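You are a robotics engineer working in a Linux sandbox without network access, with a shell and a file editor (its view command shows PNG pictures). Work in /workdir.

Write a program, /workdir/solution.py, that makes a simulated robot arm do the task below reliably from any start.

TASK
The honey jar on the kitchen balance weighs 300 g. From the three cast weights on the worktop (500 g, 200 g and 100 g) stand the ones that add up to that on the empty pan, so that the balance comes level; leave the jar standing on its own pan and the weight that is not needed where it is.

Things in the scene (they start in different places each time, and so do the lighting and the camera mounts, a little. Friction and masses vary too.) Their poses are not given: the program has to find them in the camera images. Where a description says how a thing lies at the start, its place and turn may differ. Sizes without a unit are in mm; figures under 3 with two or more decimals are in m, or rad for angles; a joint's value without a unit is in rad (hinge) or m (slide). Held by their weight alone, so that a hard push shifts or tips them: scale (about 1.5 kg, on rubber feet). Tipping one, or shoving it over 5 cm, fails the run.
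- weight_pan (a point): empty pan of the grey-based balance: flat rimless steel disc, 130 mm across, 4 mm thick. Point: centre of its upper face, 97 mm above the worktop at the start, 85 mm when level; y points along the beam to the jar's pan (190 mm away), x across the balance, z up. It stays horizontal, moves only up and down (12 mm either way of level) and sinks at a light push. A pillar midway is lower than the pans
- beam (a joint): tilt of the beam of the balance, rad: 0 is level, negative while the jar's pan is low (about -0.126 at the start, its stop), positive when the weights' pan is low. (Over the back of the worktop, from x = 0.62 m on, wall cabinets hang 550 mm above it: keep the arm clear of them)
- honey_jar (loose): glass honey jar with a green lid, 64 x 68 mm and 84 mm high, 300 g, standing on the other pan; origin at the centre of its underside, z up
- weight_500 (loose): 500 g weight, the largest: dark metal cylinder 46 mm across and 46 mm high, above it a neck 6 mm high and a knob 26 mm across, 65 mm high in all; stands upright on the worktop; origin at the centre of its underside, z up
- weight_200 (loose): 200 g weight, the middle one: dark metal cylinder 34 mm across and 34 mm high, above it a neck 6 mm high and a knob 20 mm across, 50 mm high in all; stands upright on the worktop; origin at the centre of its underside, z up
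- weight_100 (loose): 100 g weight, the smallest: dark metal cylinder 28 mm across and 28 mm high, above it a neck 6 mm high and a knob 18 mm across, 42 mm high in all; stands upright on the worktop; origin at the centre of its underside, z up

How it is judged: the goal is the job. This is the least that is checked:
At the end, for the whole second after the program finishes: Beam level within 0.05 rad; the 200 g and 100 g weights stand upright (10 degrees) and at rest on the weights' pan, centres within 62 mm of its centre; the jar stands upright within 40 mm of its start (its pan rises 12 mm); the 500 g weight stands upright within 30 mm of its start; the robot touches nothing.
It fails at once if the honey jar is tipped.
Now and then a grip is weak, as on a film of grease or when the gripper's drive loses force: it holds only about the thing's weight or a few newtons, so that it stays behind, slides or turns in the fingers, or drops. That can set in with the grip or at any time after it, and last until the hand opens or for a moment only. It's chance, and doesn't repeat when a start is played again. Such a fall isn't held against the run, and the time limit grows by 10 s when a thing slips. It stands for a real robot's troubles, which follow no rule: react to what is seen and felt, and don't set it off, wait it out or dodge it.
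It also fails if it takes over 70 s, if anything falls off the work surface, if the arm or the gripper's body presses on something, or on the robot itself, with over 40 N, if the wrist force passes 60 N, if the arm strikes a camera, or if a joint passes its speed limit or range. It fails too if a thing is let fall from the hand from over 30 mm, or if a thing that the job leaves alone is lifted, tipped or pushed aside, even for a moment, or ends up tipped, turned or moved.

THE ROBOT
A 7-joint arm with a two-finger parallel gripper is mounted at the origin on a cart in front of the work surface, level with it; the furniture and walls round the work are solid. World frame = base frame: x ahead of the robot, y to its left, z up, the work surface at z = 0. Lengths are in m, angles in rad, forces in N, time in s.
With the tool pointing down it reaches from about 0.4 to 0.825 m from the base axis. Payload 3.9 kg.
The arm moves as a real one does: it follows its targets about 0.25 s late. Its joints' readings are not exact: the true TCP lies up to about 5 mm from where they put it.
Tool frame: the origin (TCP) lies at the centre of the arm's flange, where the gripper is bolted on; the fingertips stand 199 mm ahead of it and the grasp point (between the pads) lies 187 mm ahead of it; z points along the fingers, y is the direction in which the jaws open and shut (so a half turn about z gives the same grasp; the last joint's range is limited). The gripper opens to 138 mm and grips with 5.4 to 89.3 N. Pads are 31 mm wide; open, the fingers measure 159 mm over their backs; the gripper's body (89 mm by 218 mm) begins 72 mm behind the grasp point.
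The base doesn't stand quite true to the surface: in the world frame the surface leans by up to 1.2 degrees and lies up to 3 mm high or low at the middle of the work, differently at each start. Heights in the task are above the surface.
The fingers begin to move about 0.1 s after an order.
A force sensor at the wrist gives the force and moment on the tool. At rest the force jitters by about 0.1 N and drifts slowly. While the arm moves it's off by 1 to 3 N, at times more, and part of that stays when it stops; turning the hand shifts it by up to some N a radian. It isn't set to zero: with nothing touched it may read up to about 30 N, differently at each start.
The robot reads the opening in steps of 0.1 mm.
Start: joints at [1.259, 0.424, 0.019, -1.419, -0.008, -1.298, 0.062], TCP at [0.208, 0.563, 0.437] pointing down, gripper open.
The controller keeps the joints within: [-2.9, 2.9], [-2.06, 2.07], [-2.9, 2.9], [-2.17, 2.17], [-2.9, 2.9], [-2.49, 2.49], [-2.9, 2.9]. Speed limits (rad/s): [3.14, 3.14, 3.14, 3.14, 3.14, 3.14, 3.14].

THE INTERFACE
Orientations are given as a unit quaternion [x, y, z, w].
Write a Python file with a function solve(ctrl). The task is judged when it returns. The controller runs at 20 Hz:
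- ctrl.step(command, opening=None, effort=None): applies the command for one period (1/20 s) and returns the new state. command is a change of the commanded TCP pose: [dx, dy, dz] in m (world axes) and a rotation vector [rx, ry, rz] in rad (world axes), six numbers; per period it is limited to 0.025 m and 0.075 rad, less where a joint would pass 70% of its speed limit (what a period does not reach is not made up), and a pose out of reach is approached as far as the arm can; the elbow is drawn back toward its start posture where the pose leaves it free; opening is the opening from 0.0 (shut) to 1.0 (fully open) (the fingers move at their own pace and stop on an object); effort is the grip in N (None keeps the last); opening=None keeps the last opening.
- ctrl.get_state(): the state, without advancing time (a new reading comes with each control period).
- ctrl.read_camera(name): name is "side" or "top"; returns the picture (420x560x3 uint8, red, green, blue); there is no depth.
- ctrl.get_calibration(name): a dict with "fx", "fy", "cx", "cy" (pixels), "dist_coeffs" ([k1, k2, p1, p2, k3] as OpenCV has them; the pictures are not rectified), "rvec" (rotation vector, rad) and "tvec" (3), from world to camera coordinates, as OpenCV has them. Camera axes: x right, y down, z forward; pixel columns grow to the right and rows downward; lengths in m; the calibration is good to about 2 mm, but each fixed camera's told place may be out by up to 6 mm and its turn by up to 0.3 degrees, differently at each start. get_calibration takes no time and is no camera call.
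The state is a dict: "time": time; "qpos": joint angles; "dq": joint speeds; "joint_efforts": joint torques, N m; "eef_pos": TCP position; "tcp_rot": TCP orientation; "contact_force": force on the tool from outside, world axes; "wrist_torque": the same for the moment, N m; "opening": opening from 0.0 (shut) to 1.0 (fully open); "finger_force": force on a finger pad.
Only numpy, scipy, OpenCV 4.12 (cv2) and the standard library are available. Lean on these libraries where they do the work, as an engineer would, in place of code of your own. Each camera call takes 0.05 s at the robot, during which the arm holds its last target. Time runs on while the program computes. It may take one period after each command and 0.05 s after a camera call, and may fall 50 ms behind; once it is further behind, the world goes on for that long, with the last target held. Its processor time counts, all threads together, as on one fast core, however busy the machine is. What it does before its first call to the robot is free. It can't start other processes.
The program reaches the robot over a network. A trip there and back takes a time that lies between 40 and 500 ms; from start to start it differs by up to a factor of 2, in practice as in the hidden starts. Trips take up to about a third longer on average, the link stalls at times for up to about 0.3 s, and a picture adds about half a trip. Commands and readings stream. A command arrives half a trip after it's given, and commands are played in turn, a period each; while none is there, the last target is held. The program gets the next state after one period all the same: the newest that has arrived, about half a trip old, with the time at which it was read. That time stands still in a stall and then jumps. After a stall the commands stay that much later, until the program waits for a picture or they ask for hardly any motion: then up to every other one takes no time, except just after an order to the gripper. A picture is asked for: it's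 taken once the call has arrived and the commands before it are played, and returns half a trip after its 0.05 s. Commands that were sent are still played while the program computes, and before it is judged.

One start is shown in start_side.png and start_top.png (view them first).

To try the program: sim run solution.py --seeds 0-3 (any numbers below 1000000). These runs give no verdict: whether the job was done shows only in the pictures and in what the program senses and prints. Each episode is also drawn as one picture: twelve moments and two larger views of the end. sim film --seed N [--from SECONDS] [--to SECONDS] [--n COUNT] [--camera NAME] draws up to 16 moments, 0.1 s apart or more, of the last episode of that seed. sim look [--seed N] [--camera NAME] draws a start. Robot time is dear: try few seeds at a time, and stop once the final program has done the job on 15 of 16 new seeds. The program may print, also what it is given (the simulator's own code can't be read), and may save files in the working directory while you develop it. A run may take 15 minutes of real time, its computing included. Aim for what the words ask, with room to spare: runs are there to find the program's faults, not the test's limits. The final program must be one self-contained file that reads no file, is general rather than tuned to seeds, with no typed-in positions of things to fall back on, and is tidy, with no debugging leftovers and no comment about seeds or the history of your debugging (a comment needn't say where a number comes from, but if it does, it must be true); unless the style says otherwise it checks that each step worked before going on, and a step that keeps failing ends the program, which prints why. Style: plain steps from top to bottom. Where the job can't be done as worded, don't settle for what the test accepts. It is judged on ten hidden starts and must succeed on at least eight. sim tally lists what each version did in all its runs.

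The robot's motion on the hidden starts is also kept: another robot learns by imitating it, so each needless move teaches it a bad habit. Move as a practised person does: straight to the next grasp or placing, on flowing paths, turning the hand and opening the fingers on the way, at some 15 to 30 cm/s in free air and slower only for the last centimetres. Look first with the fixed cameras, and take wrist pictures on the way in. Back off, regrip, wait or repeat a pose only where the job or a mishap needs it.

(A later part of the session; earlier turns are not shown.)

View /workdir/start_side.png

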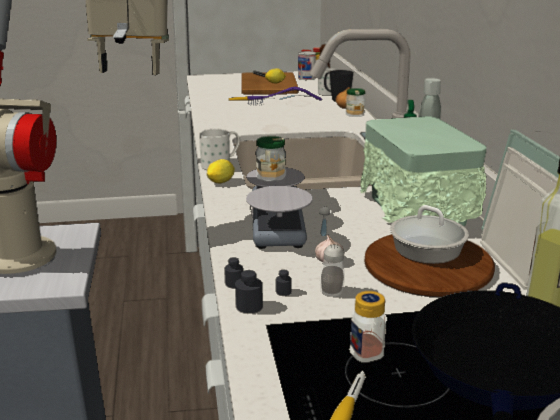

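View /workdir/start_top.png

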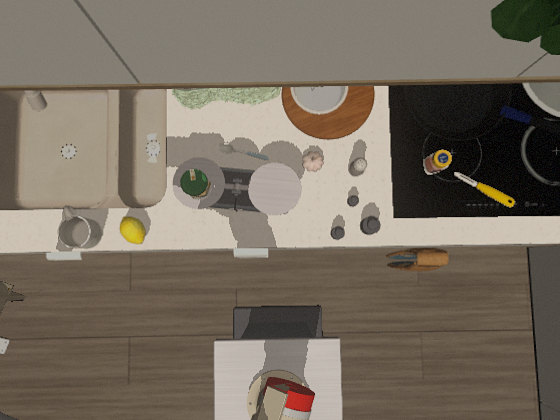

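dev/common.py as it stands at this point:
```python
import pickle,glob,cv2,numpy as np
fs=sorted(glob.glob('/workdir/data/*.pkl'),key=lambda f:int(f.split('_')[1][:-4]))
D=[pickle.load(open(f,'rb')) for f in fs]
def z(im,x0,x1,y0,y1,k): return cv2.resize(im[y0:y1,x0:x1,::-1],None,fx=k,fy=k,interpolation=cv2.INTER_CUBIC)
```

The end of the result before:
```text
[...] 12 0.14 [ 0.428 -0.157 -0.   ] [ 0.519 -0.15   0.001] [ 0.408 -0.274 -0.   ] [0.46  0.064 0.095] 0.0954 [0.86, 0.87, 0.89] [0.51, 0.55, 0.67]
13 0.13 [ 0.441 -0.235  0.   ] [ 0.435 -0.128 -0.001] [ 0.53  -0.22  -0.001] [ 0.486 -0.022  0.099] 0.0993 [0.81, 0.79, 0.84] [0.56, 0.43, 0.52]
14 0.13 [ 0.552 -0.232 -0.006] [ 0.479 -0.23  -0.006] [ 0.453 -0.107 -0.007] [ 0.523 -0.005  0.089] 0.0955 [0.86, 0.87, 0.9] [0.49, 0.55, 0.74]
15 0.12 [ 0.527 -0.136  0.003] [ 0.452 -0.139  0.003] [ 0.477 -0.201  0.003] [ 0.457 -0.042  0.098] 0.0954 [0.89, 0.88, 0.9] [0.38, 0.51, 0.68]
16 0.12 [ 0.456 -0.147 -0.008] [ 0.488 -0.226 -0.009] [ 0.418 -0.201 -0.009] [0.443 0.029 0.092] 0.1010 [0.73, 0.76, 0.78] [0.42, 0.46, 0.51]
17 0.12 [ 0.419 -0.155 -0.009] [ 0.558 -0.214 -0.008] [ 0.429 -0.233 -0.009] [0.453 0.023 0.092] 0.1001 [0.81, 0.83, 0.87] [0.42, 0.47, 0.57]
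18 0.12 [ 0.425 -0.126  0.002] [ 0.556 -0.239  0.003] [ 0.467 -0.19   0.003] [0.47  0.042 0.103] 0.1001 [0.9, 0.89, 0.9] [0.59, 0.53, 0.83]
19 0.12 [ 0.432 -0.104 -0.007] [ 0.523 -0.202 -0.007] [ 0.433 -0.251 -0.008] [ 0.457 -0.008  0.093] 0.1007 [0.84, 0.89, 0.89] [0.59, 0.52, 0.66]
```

```bash
cd /workdir; cat solution.py dev/wrap.py > dev/try.py; sim run dev/try.py --seeds 0; sim run dev/try.py --seeds 15
cat > dev/log.py <<'E'
import pickle,glob,sys,numpy as np
from scipy.spatial.transform import Rotation as Ro
np.set_printoptions(precision=1,suppress=True,linewidth=200)
e=pickle.load(open(sorted(glob.glob('/workdir/runs/*.pkl'))[int(sys.argv[1])],'rb'))
a,b,k=map(float,sys.argv[2:5]) if len(sys.argv)>2 else (0,99,2)
for i,(c,o,s) in enumerate(e['log']):
    if a<=s['time']<=b and i%k==0:
        tip=s['eef_pos']+Ro.from_quat(s['tcp_rot']).apply([0,0,.199])
        print('%.2f'%s['time'],'v',c[:3]*2000,'%.2f'%(c[5]*20),'tip',tip*1000,'gap %.1f'%(s['opening']*138),'ff %.1f'%s['finger_force'],'F',s['contact_force']-e['log'][0][2]['contact_force'],'q4 %.2f dq %.2f'%(s['qpos'][3],abs(s['dq']).max()))
print([(n,round(s['time'],2)) for n,_,s in e['shots']])
E
python3 dev/log.py 0
```

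```text
seed 0: ran (18.77 s, 0.15 s of it while the program computed)
  peaks (forces smoothed over 0.04 s; joint_speed as a share of its limit): {'wrist_N': 10.06, 'joint_speed': 0.21}
  printed:
    DBG dict_values([array([ 0.4228, -0.1487, -0.0028]), array([ 0.4438, -0.2424, -0.0025]), array([ 0.5067, -0.187 , -0.0019])]) [0.444  0.0206 0.0997] [0. 0.]
    DBG dict_values([array([ 0.4241, -0.1458,  0.0048]), array([ 0.4452, -0.2392,  0.0048]), array([ 0.508 , -0.1842,  0.0056])]) [0.4448 0.0225 0.1076]
    DBG seen 200 [ 1.2 -0.6] 0.6885962
    DBG seen 100 [1.  0.6] 0.66916966
    DBG pan [-0.4  1.4] 0.6599567
    both weights stand on the pan; beam at +0.032 rad
seed 0 drawn, picture: /workdir/pics/film_23_0.png
1 run
seed 15: ran (19.86 s, 0.13 s of it while the program computed)
  peaks (forces smoothed over 0.04 s; joint_speed as a share of its limit): {'wrist_N': 13.14, 'joint_speed': 0.39}
  printed:
    DBG dict_values([array([ 0.4557, -0.1472, -0.0084]), array([ 0.4877, -0.2256, -0.0093]), array([ 0.4179, -0.2006, -0.009 ])]) [0.4427 0.0281 0.0922] [ 0. 25.]
    DBG dict_values([array([ 0.458 , -0.1476, -0.0077]), array([ 0.4901, -0.2259, -0.0086]), array([ 0.4203, -0.201 , -0.0084])]) [0.445  0.0277 0.0928]
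    DBG seen 200 [ 1.4 -1. ] 0.6446656
    DBG seen 100 [0.6 0.6] 0.8481236
    DBG pan [1.2 0.6] 0.88530916
    both weights stand on the pan; beam at +0.014 rad
seed 15 drawn, picture: /workdir/pics/film_24_15.png
1 run
0.48 v [ 0.9 -1.6 -0.1] -0.00 tip [200.5 563.  234.6] gap 138.0 ff 0.0 F [0. 0. 0.] q4 -1.43 dq 0.00
0.58 v [ 4.2 -7.5 -0.5] -0.00 tip [200.4 563.  234.5] gap 138.0 ff 0.0 F [-0.2  0.1 -0.1] q4 -1.43 dq 0.00
0.68 v [  7.6 -13.6  -0.8] -0.03 tip [200.4 562.9 234.7] gap 138.0 ff 0.0 F [-0.6  0.2 -0.3] q4 -1.43 dq 0.02
0.78 v [ 10.9 -19.6  -1.2] -0.08 tip [202.2 562.3 236.8] gap 138.0 ff 0.0 F [-2.1  1.9  0.5] q4 -1.43 dq 0.07
0.88 v [ 13.5 -24.2  -1.5] -0.16 tip [209.5 554.9 237.6] gap 137.7 ff 0.0 F [-1.2  0.5 -0.3] q4 -1.44 dq 0.20
0.98 v [ 13.5 -24.3  -1.5] -0.23 tip [218.9 541.9 237.1] gap 137.3 ff 0.0 F [-1.1  0.7 -0.9] q4 -1.47 dq 0.30
1.08 v [ 13.5 -24.3  -1.5] -0.28 tip [229.9 524.1 236.3] gap 136.2 ff 0.0 F [-0.6  2.1  0.5] q4 -1.50 dq 0.36
1.18 v [ 13.2 -24.5  -1.5] -0.34 tip [241.2 504.9 235.4] gap 134.8 ff 0.0 F [-0.   0.1  0.2] q4 -1.53 dq 0.39
1.28 v [ 12.8 -24.7  -1.5] -0.39 tip [255.5 480.3 234.2] gap 132.7 ff 0.0 F [-1.4  0.8  0.4] q4 -1.58 dq 0.38
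1.38 v [ 12.4 -24.9  -1.5] -0.43 tip [268.8 456.6 232.9] gap 130.4 ff 0.0 F [0.8 2.3 0.1] q4 -1.61 dq 0.35
1.48 v [ 12.  -25.   -1.5] -0.47 tip [280.9 434.4 231.7] gap 128.0 ff 0.0 F [0.1 0.8 0.4] q4 -1.64 dq 0.33
1.58 v [ 11.6 -25.3  -1.5] -0.50 tip [294.9 407.9 230.2] gap 124.7 ff 0.0 F [0.1 1.4 0.5] q4 -1.68 dq 0.30
1.68 v [ 11.1 -25.5  -1.5] -0.53 tip [307.5 383.1 228.7] gap 121.4 ff 0.0 F [-0.2  0.2 -0.2] q4 -1.71 dq 0.30
1.78 v [ 10.6 -25.7  -1.5] -0.56 tip [319.6 358.  226.9] gap 117.8 ff 0.0 F [-1.5  1.1 -0.4] q4 -1.73 dq 0.31
1.88 v [ 10.1 -25.9  -1.5] -0.57 tip [331.3 332.8 225.4] gap 114.1 ff 0.0 F [ 1.   0.1 -0.5] q4 -1.76 dq 0.33
1.98 v [  9.6 -26.1  -1.5] -0.59 tip [342.6 307.4 223.9] gap 110.2 ff 0.0 F [ 0.5 -0.1  0.1] q4 -1.78 dq 0.34
2.08 v [  9.  -26.3  -1.5] -0.60 tip [353.3 281.8 222.4] gap 106.0 ff 0.0 F [ 0.3  0.2 -0.1] q4 -1.80 dq 0.36
2.18 v [  8.4 -26.5  -1.5] -0.60 tip [363.6 256.  221. ] gap 101.9 ff 0.0 F [-0.5  0.4 -0.6] q4 -1.81 dq 0.38
2.28 v [  7.7 -26.7  -1.5] -0.60 tip [373.3 230.  219.5] gap 97.6 ff 0.0 F [2.  1.7 0.6] q4 -1.83 dq 0.40
2.38 v [  7.  -26.9  -1.5] -0.59 tip [382.5 203.8 218. ] gap 93.3 ff 0.0 F [ 0.1 -0.7 -0.9] q4 -1.84 dq 0.42
2.48 v [  6.3 -27.   -1.5] -0.58 tip [391.  177.4 216.5] gap 89.0 ff 0.0 F [ 0.4 -0.4 -0.6] q4 -1.85 dq 0.43
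2.58 v [  5.5 -27.2  -1.4] -0.56 tip [398.9 150.8 215. ] gap 84.9 ff 0.0 F [ 0.8 -0.1  0.1] q4 -1.85 dq 0.46
2.68 v [  4.7 -27.4  -1.4] -0.54 tip [406.2 124.1 214.3] gap 80.7 ff 0.0 F [ 1.  -0.1 -1.2] q4 -1.86 dq 0.48
2.78 v [  3.9 -27.5  -1.4] -0.51 tip [412.7  97.1 214.3] gap 76.5 ff 0.0 F [ 2.6 -0.1 -1.5] q4 -1.86 dq 0.50
2.88 v [  3.  -27.6  -1.4] -0.48 tip [418.1  69.9 213. ] gap 72.7 ff 0.0 F [ 1.5 -1.6  0.4] q4 -1.86 dq 0.52
2.98 v [  2.6 -27.6  -1.7] -0.44 tip [421.6  42.4 210.7] gap 69.1 ff 0.0 F [ 1.3 -1.8  0.6] q4 -1.86 dq 0.54
3.08 v [  2.5 -27.6  -2.5] -0.40 tip [423.1  14.8 207.5] gap 65.5 ff 0.0 F [2.4 1.1 1. ] q4 -1.86 dq 0.56
3.18 v [  2.5 -27.5  -3.4] -0.35 tip [424.4 -12.4 205.3] gap 62.3 ff 0.0 F [ 0.8 -1.4 -0.5] q4 -1.85 dq 0.58
3.28 v [  2.5 -27.3  -4.6] -0.30 tip [427.6 -39.5 203.5] gap 59.4 ff 0.0 F [ 2.2 -1.2 -0.2] q4 -1.84 dq 0.60
3.38 v [  2.5 -27.   -6.3] -0.24 tip [430.1 -64.3 201.4] gap 57.0 ff 0.0 F [ 0.7 -1.6 -0.5] q4 -1.83 dq 0.62
3.48 v [  2.3 -25.4  -8.2] -0.17 tip [433.1 -93.5 198. ] gap 54.5 ff 0.0 F [ 1.4  0.4 -0.4] q4 -1.82 dq 0.64
3.58 v [  1.9 -21.1  -9.8] -0.10 tip [ 435.5 -118.1  194.1] gap 53.0 ff 0.0 F [ 1.9 -1.3 -0.1] q4 -1.80 dq 0.65
3.68 v [  1.5 -16.3 -11.2] -0.05 tip [ 437.6 -148.4  188.3] gap 51.5 ff 0.0 F [ 1.6 -1.4  0.5] q4 -1.79 dq 0.64
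3.78 v [  1.  -11.1 -12. ] -0.02 tip [ 439.3 -175.1  181.1] gap 50.7 ff 0.0 F [ 1.6 -1.9  1.4] q4 -1.77 dq 0.63
3.88 v [  0.6  -6.1 -11.4] -0.00 tip [ 440.5 -198.5  172.2] gap 50.2 ff 0.0 F [ 2.6 -1.7  0. ] q4 -1.76 dq 0.57
3.98 v [ 0.2 -2.4 -9.2] -0.00 tip [ 440.4 -217.   162.7] gap 50.1 ff 0.0 F [ 0.6 -3.5 -0.1] q4 -1.76 dq 0.45
4.08 v [ 0.1 -0.6 -6. ] -0.00 tip [ 441.6 -230.4  150.8] gap 50.0 ff 0.0 F [ 1.8 -2.3 -0.2] q4 -1.76 dq 0.33
4.17 v [ 0.  -0.1 -2.2] -0.00 tip [ 444.  -239.1  142.2] gap 50.0 ff 0.0 F [ 1.  -3.1  0.4] q4 -1.76 dq 0.23
4.28 v [0. 0. 0.] 0.00 tip [ 448.7 -242.9  133.4] gap 50.0 ff 0.0 F [ 1.8 -1.5  0.1] q4 -1.76 dq 0.18
4.38 v [0. 0. 0.] 0.00 tip [ 451.6 -243.6  125.7] gap 50.0 ff 0.0 F [ 0.3 -0.8 -0.6] q4 -1.76 dq 0.13
4.48 v [0. 0. 0.] 0.00 tip [ 452.  -242.4  120.6] gap 50.0 ff 0.0 F [ 1.4 -0.9 -0.4] q4 -1.77 dq 0.11
4.58 v [0. 0. 0.] 0.00 tip [ 452.3 -241.5  118.1] gap 50.0 ff 0.0 F [ 1.5 -1.4 -0.2] q4 -1.77 dq 0.10
4.68 v [0. 0. 0.] 0.00 tip [ 452.9 -240.   116.5] gap 50.0 ff 0.0 F [ 1.  -2.   0.2] q4 -1.77 dq 0.10
4.78 v [0. 0. 0.] 0.00 tip [ 453.7 -237.8  115. ] gap 50.0 ff 0.0 F [ 2.2  0.3 -0.1] q4 -1.77 dq 0.10
4.88 v [0. 0. 0.] 0.00 tip [ 452.1 -240.   113.9] gap 50.0 ff 0.0 F [ 1.2 -1.7  0.3] q4 -1.78 dq 0.09
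4.98 v [0. 0. 0.] 0.00 tip [ 451.3 -240.9  112.9] gap 50.0 ff 0.0 F [ 1.4 -1.1 -0.5] q4 -1.78 dq 0.09
5.08 v [0. 0. 0.] 0.00 tip [ 451.1 -241.8  113.5] gap 50.0 ff 0.0 F [ 1.5 -1.3 -0.3] q4 -1.78 dq 0.08
5.18 v [0. 0. 0.] 0.00 tip [ 451.  -242.3  114.4] gap 50.0 ff 0.0 F [ 1.1 -1.7 -0.1] q4 -1.78 dq 0.08
5.60 v [-0.5  0.3 -1.7] 0.00 tip [ 451.2 -242.6  115.7] gap 50.0 ff 0.0 F [ 1.3 -1.3 -0. ] q4 -1.79 dq 0.02
5.71 v [-1.8  1.1 -8.3] 0.00 tip [ 451.2 -242.6  115.7] gap 50.0 ff 0.0 F [ 1.4 -1.4  0. ] q4 -1.79 dq 0.01
5.81 v [ -2.    1.2 -15.2] 0.00 tip [ 451.2 -242.5  115.3] gap 50.0 ff 0.0 F [ 1.6 -1.1  0.3] q4 -1.79 dq 0.04
5.91 v [ -1.2   0.7 -19.6] 0.00 tip [ 450.8 -242.1  112.9] gap 50.0 ff 0.0 F [ 1.8 -1.6  0.7] q4 -1.79 dq 0.13
6.01 v [ -0.4   0.2 -16.3] 0.00 tip [ 450.1 -241.7  107.7] gap 50.0 ff 0.0 F [ 1.6 -0.4  2.3] q4 -1.81 dq 0.24
6.11 v [ -0.    0.  -12.8] 0.00 tip [ 448.3 -241.2   94.7] gap 50.0 ff 0.0 F [ 1.6 -0.7  0.3] q4 -1.82 dq 0.34
6.20 v [ 0.   0.  -9.4] 0.00 tip [ 446.6 -240.6   80.7] gap 50.0 ff 0.0 F [ 1.2 -1.4  0.5] q4 -1.84 dq 0.35
6.31 v [ 0.  0. -6.] 0.00 tip [ 445.6 -239.9   64.4] gap 50.0 ff 0.0 F [ 0.3 -1.7 -0.2] q4 -1.86 dq 0.33
6.40 v [ 0.   0.  -2.2] 0.00 tip [ 445.3 -239.7   52.3] gap 50.0 ff 0.0 F [ 1.1 -1.2 -0.7] q4 -1.87 dq 0.28
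6.51 v [0. 0. 0.] 0.00 tip [ 445.4 -239.5   40.4] gap 50.0 ff 0.0 F [-0.  -1.6 -0.7] q4 -1.88 dq 0.21
6.61 v [0. 0. 0.] 0.00 tip [ 445.3 -239.3   32.6] gap 50.0 ff 0.0 F [ 1.1 -1.3 -0.4] q4 -1.89 dq 0.14
6.71 v [0. 0. 0.] 0.00 tip [ 445.3 -239.2   28.1] gap 50.0 ff 0.0 F [ 2.1 -0.9  0. ] q4 -1.89 dq 0.07
6.81 v [0. 0. 0.] 0.00 tip [ 445.5 -238.8   25.8] gap 50.0 ff 0.0 F [ 1.2 -1.3 -0.2] q4 -1.89 dq 0.04
6.91 v [0. 0. 0.] 0.00 tip [ 445.6 -238.5   24.7] gap 50.0 ff 0.0 F [ 1.  -0.7  0.2] q4 -1.90 dq 0.04
7.01 v [0. 0. 0.] 0.00 tip [ 445.5 -238.7   24.3] gap 38.9 ff 0.0 F [ 1.1 -1.1  0.2] q4 -1.90 dq 0.03
7.11 v [0. 0. 0.] 0.00 tip [ 445.6 -239.    24.2] gap 33.2 ff 30.0 F [ 1.  -0.9  3.3] q4 -1.90 dq 0.03
7.20 v [0.  0.  5.1] 0.00 tip [ 445.6 -239.    24.2] gap 33.2 ff 30.0 F [ 1.3 -0.5  6.4] q4 -1.90 dq 0.03
7.30 v [ 0.  0. 12.] 0.00 tip [ 445.6 -239.    24.1] gap 33.2 ff 30.0 F [ 1.5 -0.4  8.9] q4 -1.90 dq 0.03
7.40 v [ 0.   0.  18.9] 0.00 tip [ 445.6 -239.    24.1] gap 33.2 ff 30.0 F [ 1.9 -0.3  9.7] q4 -1.90 dq 0.03
7.51 v [ 0.   0.  25.7] 0.00 tip [ 444.3 -238.5   25.5] gap 33.2 ff 30.0 F [ 2.8 -1.2 -4. ] q4 -1.90 dq 0.17
7.61 v [ 0.   0.  23.9] 0.00 tip [ 438.6 -235.9   35.1] gap 33.2 ff 30.0 F [ 0.8 -1.  -4.5] q4 -1.90 dq 0.49
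7.71 v [-0.2  2.7 20.2] 0.00 tip [ 438.3 -235.5   52.2] gap 33.2 ff 30.0 F [ 1.  -0.1 -3.1] q4 -1.88 dq 0.39
7.80 v [-0.8  9.  14.7] 0.00 tip [ 441.5 -236.9   71.5] gap 33.2 ff 30.0 F [ 1.9 -0.5 -1.9] q4 -1.87 dq 0.41
7.91 v [-1.4 15.6  8.6] 0.00 tip [ 442.1 -236.5   94.9] gap 33.2 ff 30.0 F [ 1.3  0.2 -0.6] q4 -1.84 dq 0.48
8.01 v [-2.1 23.1  2. ] 0.00 tip [ 441.6 -233.9  114.4] gap 33.2 ff 30.0 F [ 1.2 -2.3 -1.7] q4 -1.83 dq 0.38
8.11 v [-2.5 27.6  0. ] 0.00 tip [ 439.5 -228.4  130.1] gap 33.2 ff 30.0 F [ 1.3 -2.  -0.6] q4 -1.82 dq 0.27
8.21 v [-2.5 27.6  0. ] 0.00 tip [ 437.9 -219.   143. ] gap 33.2 ff 30.0 F [-1.6 -2.8 -0.6] q4 -1.82 dq 0.38
8.30 v [-2.5 27.6  0. ] 0.00 tip [ 442.6 -200.8  150.2] gap 33.2 ff 30.0 F [ 4.9 -3.1 -1.3] q4 -1.83 dq 0.48
8.41 v [-2.5 27.6  0. ] 0.00 tip [ 440.6 -171.2  153. ] gap 33.2 ff 30.0 F [ 1.3 -1.8 -1.2] q4 -1.86 dq 0.56
8.51 v [-2.4 26.5  0. ] 0.00 tip [ 438.5 -142.9  154.2] gap 33.2 ff 30.0 F [ 0.8  0.6 -1.9] q4 -1.89 dq 0.61
8.61 v [-2.1 23.1  0. ] 0.00 tip [ 436.7 -115.1  154.8] gap 33.2 ff 30.0 F [ 1.5 -2.7 -3.4] q4 -1.91 dq 0.64
8.71 v [-1.8 19.7 -0.6] 0.00 tip [434.2 -88.1 155. ] gap 33.2 ff 30.0 F [ 1.5 -2.3 -0.6] q4 -1.94 dq 0.65
8.81 v [-1.4 15.7 -4. ] 0.00 tip [431.8 -62.2 155.2] gap 33.2 ff 30.0 F [ 1.8 -0.6 -2.8] q4 -1.95 dq 0.61
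8.91 v [-0.9 10.4 -7.5] 0.00 tip [429.6 -38.8 155.1] gap 33.2 ff 30.0 F [ 1.3 -1.6 -1.4] q4 -1.97 dq 0.55
9.01 v [-0.4  4.3 -8.4] 0.00 tip [427.6 -18.4 153.8] gap 33.2 ff 30.0 F [ 1.4 -0.9 -0.5] q4 -1.98 dq 0.46
9.11 v [-0.1  1.  -5.9] 0.00 tip [425.9  -2.  150.2] gap 33.2 ff 30.0 F [ 0.8 -0.8 -2. ] q4 -1.99 dq 0.35
9.21 v [-0.   0.1 -2.2] 0.00 tip [424.9   9.6 146.1] gap 33.2 ff 30.0 F [ 0.6 -1.3 -2. ] q4 -2.00 dq 0.22
9.31 v [0. 0. 0.] 0.00 tip [423.9  16.2 139.7] gap 33.2 ff 30.0 F [ 1.3 -1.3 -2.4] q4 -2.01 dq 0.16
9.40 v [0. 0. 0.] 0.00 tip [422.8  19.3 134.1] gap 33.2 ff 30.0 F [ 0.6 -1.1 -1.7] q4 -2.02 dq 0.12
9.45 v [0. 0. 0.] 0.00 tip [422.4  20.3 131.7] gap 33.2 ff 30.0 F [ 1.3 -1.1 -1.8] q4 -2.03 dq 0.09
9.60 v [0. 0. 0.] 0.00 tip [422.1  22.5 127.7] gap 33.2 ff 30.0 F [ 1.8 -1.6 -1.4] q4 -2.03 dq 0.03
9.71 v [0. 0. 0.] 0.00 tip [422.   23.5 126.6] gap 33.2 ff 30.0 F [ 1.2 -1.6 -2.1] q4 -2.03 dq 0.02
9.81 v [0. 0. 0.] 0.00 tip [421.9  23.4 126.1] gap 33.2 ff 30.0 F [ 1.5 -1.7 -1.8] q4 -2.03 dq 0.03
9.91 v [0. 0. 0.] 0.00 tip [421.9  22.7 126. ] gap 37.7 ff 0.0 F [ 1.2 -1.4  0.5] q4 -2.03 dq 0.03
10.01 v [0.  0.  1.8] 0.00 tip [422.   22.7 125.9] gap 48.4 ff 0.0 F [ 1.2 -1.4  0.1] q4 -2.03 dq 0.03
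10.11 v [0.  0.  8.1] 0.00 tip [421.8  22.6 125.8] gap 49.8 ff 0.0 F [ 1.4 -1.4  0.4] q4 -2.03 dq 0.02
10.21 v [ 0.   0.  13.6] 0.00 tip [421.6  22.6 125.7] gap 50.0 ff 0.0 F [ 1.4 -1.2  0.3] q4 -2.03 dq 0.02
10.31 v [ 0.   0.  10.6] 0.00 tip [420.5  22.5 125.8] gap 50.0 ff 0.0 F [ 2.3 -1.6  0.4] q4 -2.03 dq 0.11
10.41 v [0.  0.  7.3] 0.00 tip [415.2  21.8 128.3] gap 50.0 ff 0.0 F [ 0.2 -0.7 -1.2] q4 -2.03 dq 0.36
10.51 v [0. 0. 4.] 0.00 tip [416.7  22.2 138.6] gap 50.0 ff 0.0 F [ 1.4 -2.   0.4] q4 -2.01 dq 0.17
10.61 v [0.  0.  1.3] 0.00 tip [421.5  23.1 149.9] gap 50.0 ff 0.0 F [ 2.4 -2.   0.9] q4 -2.00 dq 0.26
10.91 v [ 2.  -4.7  0. ] 0.00 tip [421.4  23.  168.6] gap 50.0 ff 0.0 F [ 1.9 -1.3  0.1] q4 -1.97 dq 0.06
11.01 v [  4.7 -11.1   0. ] 0.00 tip [421.4  22.8 170.2] gap 50.0 ff 0.0 F [ 1.5 -1.1 -0.3] q4 -1.97 dq 0.03
11.11 v [  7.3 -17.5   0. ] 0.00 tip [421.9  22.1 171.1] gap 50.0 ff 0.0 F [ 1.1 -1.  -0.8] q4 -1.97 dq 0.09
11.21 v [ 10.  -23.9   0. ] 0.00 tip [424.4  17.3 173.1] gap 49.8 ff 0.0 F [ 0.6  0.5 -0.6] q4 -1.96 dq 0.20
11.31 v [ 10.7 -25.6   0. ] 0.00 tip [427.9   6.6 173.9] gap 49.6 ff 0.0 F [ 1.  -1.4  0.4] q4 -1.95 dq 0.34
11.41 v [ 10.7 -25.6   0. ] 0.00 tip [433.3  -9.1 173.9] gap 49.0 ff 0.0 F [ 1.4 -1.6 -1.7] q4 -1.93 dq 0.47
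11.51 v [ 10.7 -25.6   0. ] 0.00 tip [442.4 -29.2 174. ] gap 48.2 ff 0.0 F [ 1.5 -0.8 -1.5] q4 -1.91 dq 0.54
11.61 v [  9.7 -23.3   0. ] 0.00 tip [452.3 -52.2 174. ] gap 47.1 ff 0.0 F [ 0.5 -1.5  0.3] q4 -1.88 dq 0.56
11.71 v [  8.4 -20.   -2. ] 0.00 tip [462.7 -76.6 174.1] gap 46.1 ff 0.0 F [ 1.3 -1.7  0.5] q4 -1.84 dq 0.54
11.81 v [  6.4 -15.2  -7.9] 0.00 tip [ 473.  -101.1  174.1] gap 45.1 ff 0.0 F [ 0.7 -1.9  0.6] q4 -1.81 dq 0.50
11.91 v [  4.1  -9.8 -14.2] 0.00 tip [ 483.  -124.3  173.7] gap 44.6 ff 0.0 F [ 2.6 -1.5  1.2] q4 -1.77 dq 0.42
12.01 v [  1.8  -4.2 -21.4] 0.00 tip [ 493.  -145.5  170.8] gap 44.2 ff 0.0 F [ 1.6 -2.3 -0.3] q4 -1.74 dq 0.35
12.11 v [  0.   0. -25.] 0.00 tip [ 498.  -162.9  163.7] gap 44.0 ff 0.0 F [ 1.5 -1.6  1.2] q4 -1.72 dq 0.29
12.21 v [  0.    0.  -21.6] 0.00 tip [ 501.9 -177.4  150.3] gap 44.0 ff 0.0 F [ 1.4 -2.6  1.1] q4 -1.72 dq 0.29
12.31 v [  0.    0.  -18.1] 0.00 tip [ 506.  -187.6  134.1] gap 44.0 ff 0.0 F [ 1.5 -3.   1.3] q4 -1.72 dq 0.49
12.41 v [  0.    0.  -14.7] 0.00 tip [ 511.2 -189.5  113.4] gap 44.0 ff 0.0 F [ 1.5 -0.5 -0.8] q4 -1.74 dq 0.43
12.51 v [  0.    0.  -11.2] 0.00 tip [ 511.2 -189.1   92.7] gap 44.0 ff 0.0 F [ 0.8  0.4 -0.9] q4 -1.75 dq 0.42
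12.61 v [ 0.   0.  -7.8] 0.00 tip [ 512.1 -188.3   74.3] gap 44.0 ff 0.0 F [ 1.   0.  -0.1] q4 -1.77 dq 0.37
12.71 v [ 0.   0.  -4.3] 0.00 tip [ 512.8 -186.8   58.7] gap 44.0 ff 0.0 F [ 1.4 -1.3  0.1] q4 -1.78 dq 0.30
12.81 v [ 0.   0.  -1.3] 0.00 tip [ 512.5 -187.1   45.8] gap 44.0 ff 0.0 F [ 1.2 -1.3 -0.2] q4 -1.80 dq 0.26
12.90 v [0. 0. 0.] 0.00 tip [ 510.9 -185.9   36.2] gap 44.0 ff 0.0 F [ 1.2 -1.1 -0.9] q4 -1.81 dq 0.16
13.00 v [0. 0. 0.] 0.00 tip [ 509.6 -185.1   29.5] gap 44.0 ff 0.0 F [ 1.6 -1.7 -0.1] q4 -1.81 dq 0.10
13.11 v [0. 0. 0.] 0.00 tip [ 509.  -184.6   25.8] gap 44.0 ff 0.0 F [ 1.6 -0.7 -0.1] q4 -1.82 dq 0.05
13.21 v [0. 0. 0.] 0.00 tip [ 508.7 -184.2   24.2] gap 44.0 ff 0.0 F [ 1.6 -1.3  0.2] q4 -1.82 dq 0.02
13.31 v [0. 0. 0.] 0.00 tip [ 508.6 -183.8   23.4] gap 44.0 ff 0.0 F [ 1.4 -1.5 -0.1] q4 -1.82 dq 0.02
13.41 v [0. 0. 0.] 0.00 tip [ 508.4 -183.7   23. ] gap 32.9 ff 0.0 F [ 1.1 -1.3  0.1] q4 -1.82 dq 0.02
13.51 v [0. 0. 0.] 0.00 tip [ 508.4 -183.8   23. ] gap 26.9 ff 30.0 F [ 0.9 -0.9  1.8] q4 -1.82 dq 0.02
13.61 v [0.  0.  4.9] 0.00 tip [ 508.3 -183.8   22.9] gap 26.9 ff 30.0 F [ 1.1 -0.7  3.3] q4 -1.82 dq 0.02
13.71 v [ 0.   0.  11.8] 0.00 tip [ 508.3 -183.8   22.9] gap 26.9 ff 30.0 F [ 1.1 -0.6  4.5] q4 -1.82 dq 0.01
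13.81 v [ 0.   0.  18.6] 0.00 tip [ 508.3 -183.8   22.9] gap 26.9 ff 30.0 F [ 1.4 -0.4  4.7] q4 -1.82 dq 0.02
13.91 v [ 0.   0.  25.2] 0.00 tip [ 505.1 -183.2   24. ] gap 26.9 ff 30.0 F [ 0.8 -1.7 -2.7] q4 -1.82 dq 0.26
14.01 v [ 0.   0.  23.7] 0.00 tip [ 499.2 -181.4   33.5] gap 26.9 ff 30.0 F [-1.3 -0.5 -0.6] q4 -1.82 dq 0.37
14.11 v [-0.4  2.6 20.2] 0.00 tip [ 502.  -182.4   51. ] gap 26.9 ff 30.0 F [ 1.5 -0.9 -0.5] q4 -1.81 dq 0.31
14.21 v [-1.4  8.6 14.7] 0.00 tip [ 504.7 -183.3   72. ] gap 26.9 ff 30.0 F [ 2.4 -0.9 -0.8] q4 -1.79 dq 0.50
14.31 v [-2.5 15.1  8.7] 0.00 tip [ 504.4 -183.4   93.3] gap 26.9 ff 30.0 F [ 1.2 -0.8 -0.2] q4 -1.77 dq 0.45
14.41 v [-3.7 22.4  2.3] 0.00 tip [ 503.7 -181.7  112.9] gap 26.9 ff 30.0 F [ 2.9 -2.2 -0.5] q4 -1.75 dq 0.37
14.51 v [-4.5 27.1  0. ] 0.00 tip [ 501.2 -177.1  128.5] gap 26.9 ff 30.0 F [ 1.6 -1.5  0.9] q4 -1.75 dq 0.26
14.60 v [-4.5 27.1  0. ] 0.00 tip [ 499.1 -168.   140.1] gap 26.9 ff 30.0 F [ 0.5 -2.8 -0.8] q4 -1.75 dq 0.32
14.70 v [-4.5 27.   0. ] 0.00 tip [ 502.3 -146.3  149. ] gap 26.9 ff 30.0 F [ 1.3 -2.5 -0.6] q4 -1.75 dq 0.41
14.81 v [-4.  24.1  0. ] 0.00 tip [ 499.8 -115.9  152.1] gap 26.9 ff 30.0 F [ 1.6 -0.3  1. ] q4 -1.78 dq 0.50
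14.91 v [-3.5 20.8 -0.6] 0.00 tip [495.  -87.  153.2] gap 26.9 ff 30.0 F [ 0.3 -1.  -2. ] q4 -1.80 dq 0.53
15.01 v [-2.8 16.6 -5.6] 0.00 tip [490.6 -62.5 153.9] gap 26.9 ff 30.0 F [ 0.7 -2.3 -1.5] q4 -1.82 dq 0.53
15.11 v [ -1.7  10.1 -10. ] 0.00 tip [486.6 -38.2 153.9] gap 26.9 ff 30.0 F [0.7 0.1 0.4] q4 -1.84 dq 0.49
15.21 v [ -0.7   4.  -10.2] 0.00 tip [483.  -17.1 152.3] gap 26.9 ff 30.0 F [ 0.9 -1.   0.1] q4 -1.85 dq 0.42
15.30 v [-0.2  1.1 -7.5] 0.00 tip [480.2  -1.3 147.9] gap 26.9 ff 30.0 F [ 0.8 -0.6 -1. ] q4 -1.87 dq 0.32
15.41 v [-0.   0.2 -4.2] 0.00 tip [478.   11.3 141.8] gap 26.9 ff 30.0 F [ 1.2 -0.9  0.7] q4 -1.89 dq 0.23
15.50 v [-0.   0.  -1.3] 0.00 tip [476.5  16.9 134.1] gap 26.9 ff 30.0 F [ 1.5 -1.1 -0.3] q4 -1.90 dq 0.21
15.61 v [0. 0. 0.] 0.00 tip [474.8  20.3 125.2] gap 26.9 ff 30.0 F [ 2.2 -1.1 -1. ] q4 -1.91 dq 0.15
15.71 v [0. 0. 0.] 0.00 tip [474.7  21.8 119.8] gap 26.9 ff 30.0 F [ 2.4 -1.6  0.2] q4 -1.92 dq 0.10
15.80 v [0. 0. 0.] 0.00 tip [474.3  22.9 116.7] gap 26.9 ff 30.0 F [ 1.4 -0.9 -0.7] q4 -1.92 dq 0.05
15.91 v [0. 0. 0.] 0.00 tip [474.2  23.6 115. ] gap 26.9 ff 30.0 F [ 1.4 -0.3 -0.5] q4 -1.92 dq 0.02
16.01 v [0. 0. 0.] 0.00 tip [474.   23.1 114.4] gap 26.9 ff 30.0 F [ 1.2 -0.8  0.2] q4 -1.92 dq 0.03
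16.11 v [0. 0. 0.] 0.00 tip [473.9  22.9 114. ] gap 28.8 ff 0.0 F [ 1.4 -0.9  0.2] q4 -1.92 dq 0.02
16.21 v [0.  0.  1.7] 0.00 tip [473.7  22.7 113.8] gap 41.7 ff 0.0 F [ 1.4 -1.2  0. ] q4 -1.92 dq 0.02
16.31 v [0.  0.  7.7] 0.00 tip [473.6  22.6 113.7] gap 43.7 ff 0.0 F [ 1.3 -1.2  0.3] q4 -1.92 dq 0.02
16.40 v [ 0.   0.  13.9] 0.00 tip [473.5  22.6 113.7] gap 44.0 ff 0.0 F [ 1.  -1.1  0.3] q4 -1.92 dq 0.01
16.51 v [ 0.   0.  13.1] 0.00 tip [472.6  22.5 113.9] gap 44.0 ff 0.0 F [ 2.7 -0.6  0.6] q4 -1.92 dq 0.14
16.61 v [ 0.   0.  10.1] 0.00 tip [466.4  21.9 117.7] gap 44.0 ff 0.0 F [-1.2 -1.4  0.6] q4 -1.92 dq 0.28
16.71 v [0.  0.  6.9] 0.00 tip [469.9  22.2 127.3] gap 44.0 ff 0.0 F [ 0.9 -0.2 -0.4] q4 -1.91 dq 0.15
16.81 v [0.  0.  3.8] 0.00 tip [473.5  22.9 139.5] gap 44.0 ff 0.0 F [ 2.5 -0.9  0.7] q4 -1.89 dq 0.29
16.91 v [0.  0.  1.2] 0.00 tip [473.4  23.  150.4] gap 44.0 ff 0.0 F [ 2.  -1.6 -0.1] q4 -1.88 dq 0.24
[('top', 0.12), ('side', 0.28), ('top', 5.4), ('side', 5.56), ('side', 10.81), ('side', 17.12), ('top', 17.27), ('side', 17.43)]
```

View /workdir/pics/film_24_15.png

```bash
cd /workdir; cat > dev/end.py <<'E'
from common import *
import sys
A=[]
for f in sorted(glob.glob('/workdir/runs/*.pkl'))[-int(sys.argv[1]):]:
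    e=pickle.load(open(f,'rb')); s=[x for x in e['shots'] if x[0]=='side']
    A.append(np.hstack([z(x[1],195,335,125,265,4) for x in (s[0],s[2],s[-1])]))
cv2.imwrite('/workdir/pics/a.png',np.vstack(A))
E
python3 dev/end.py 2
```

View /workdir/pics/a.png

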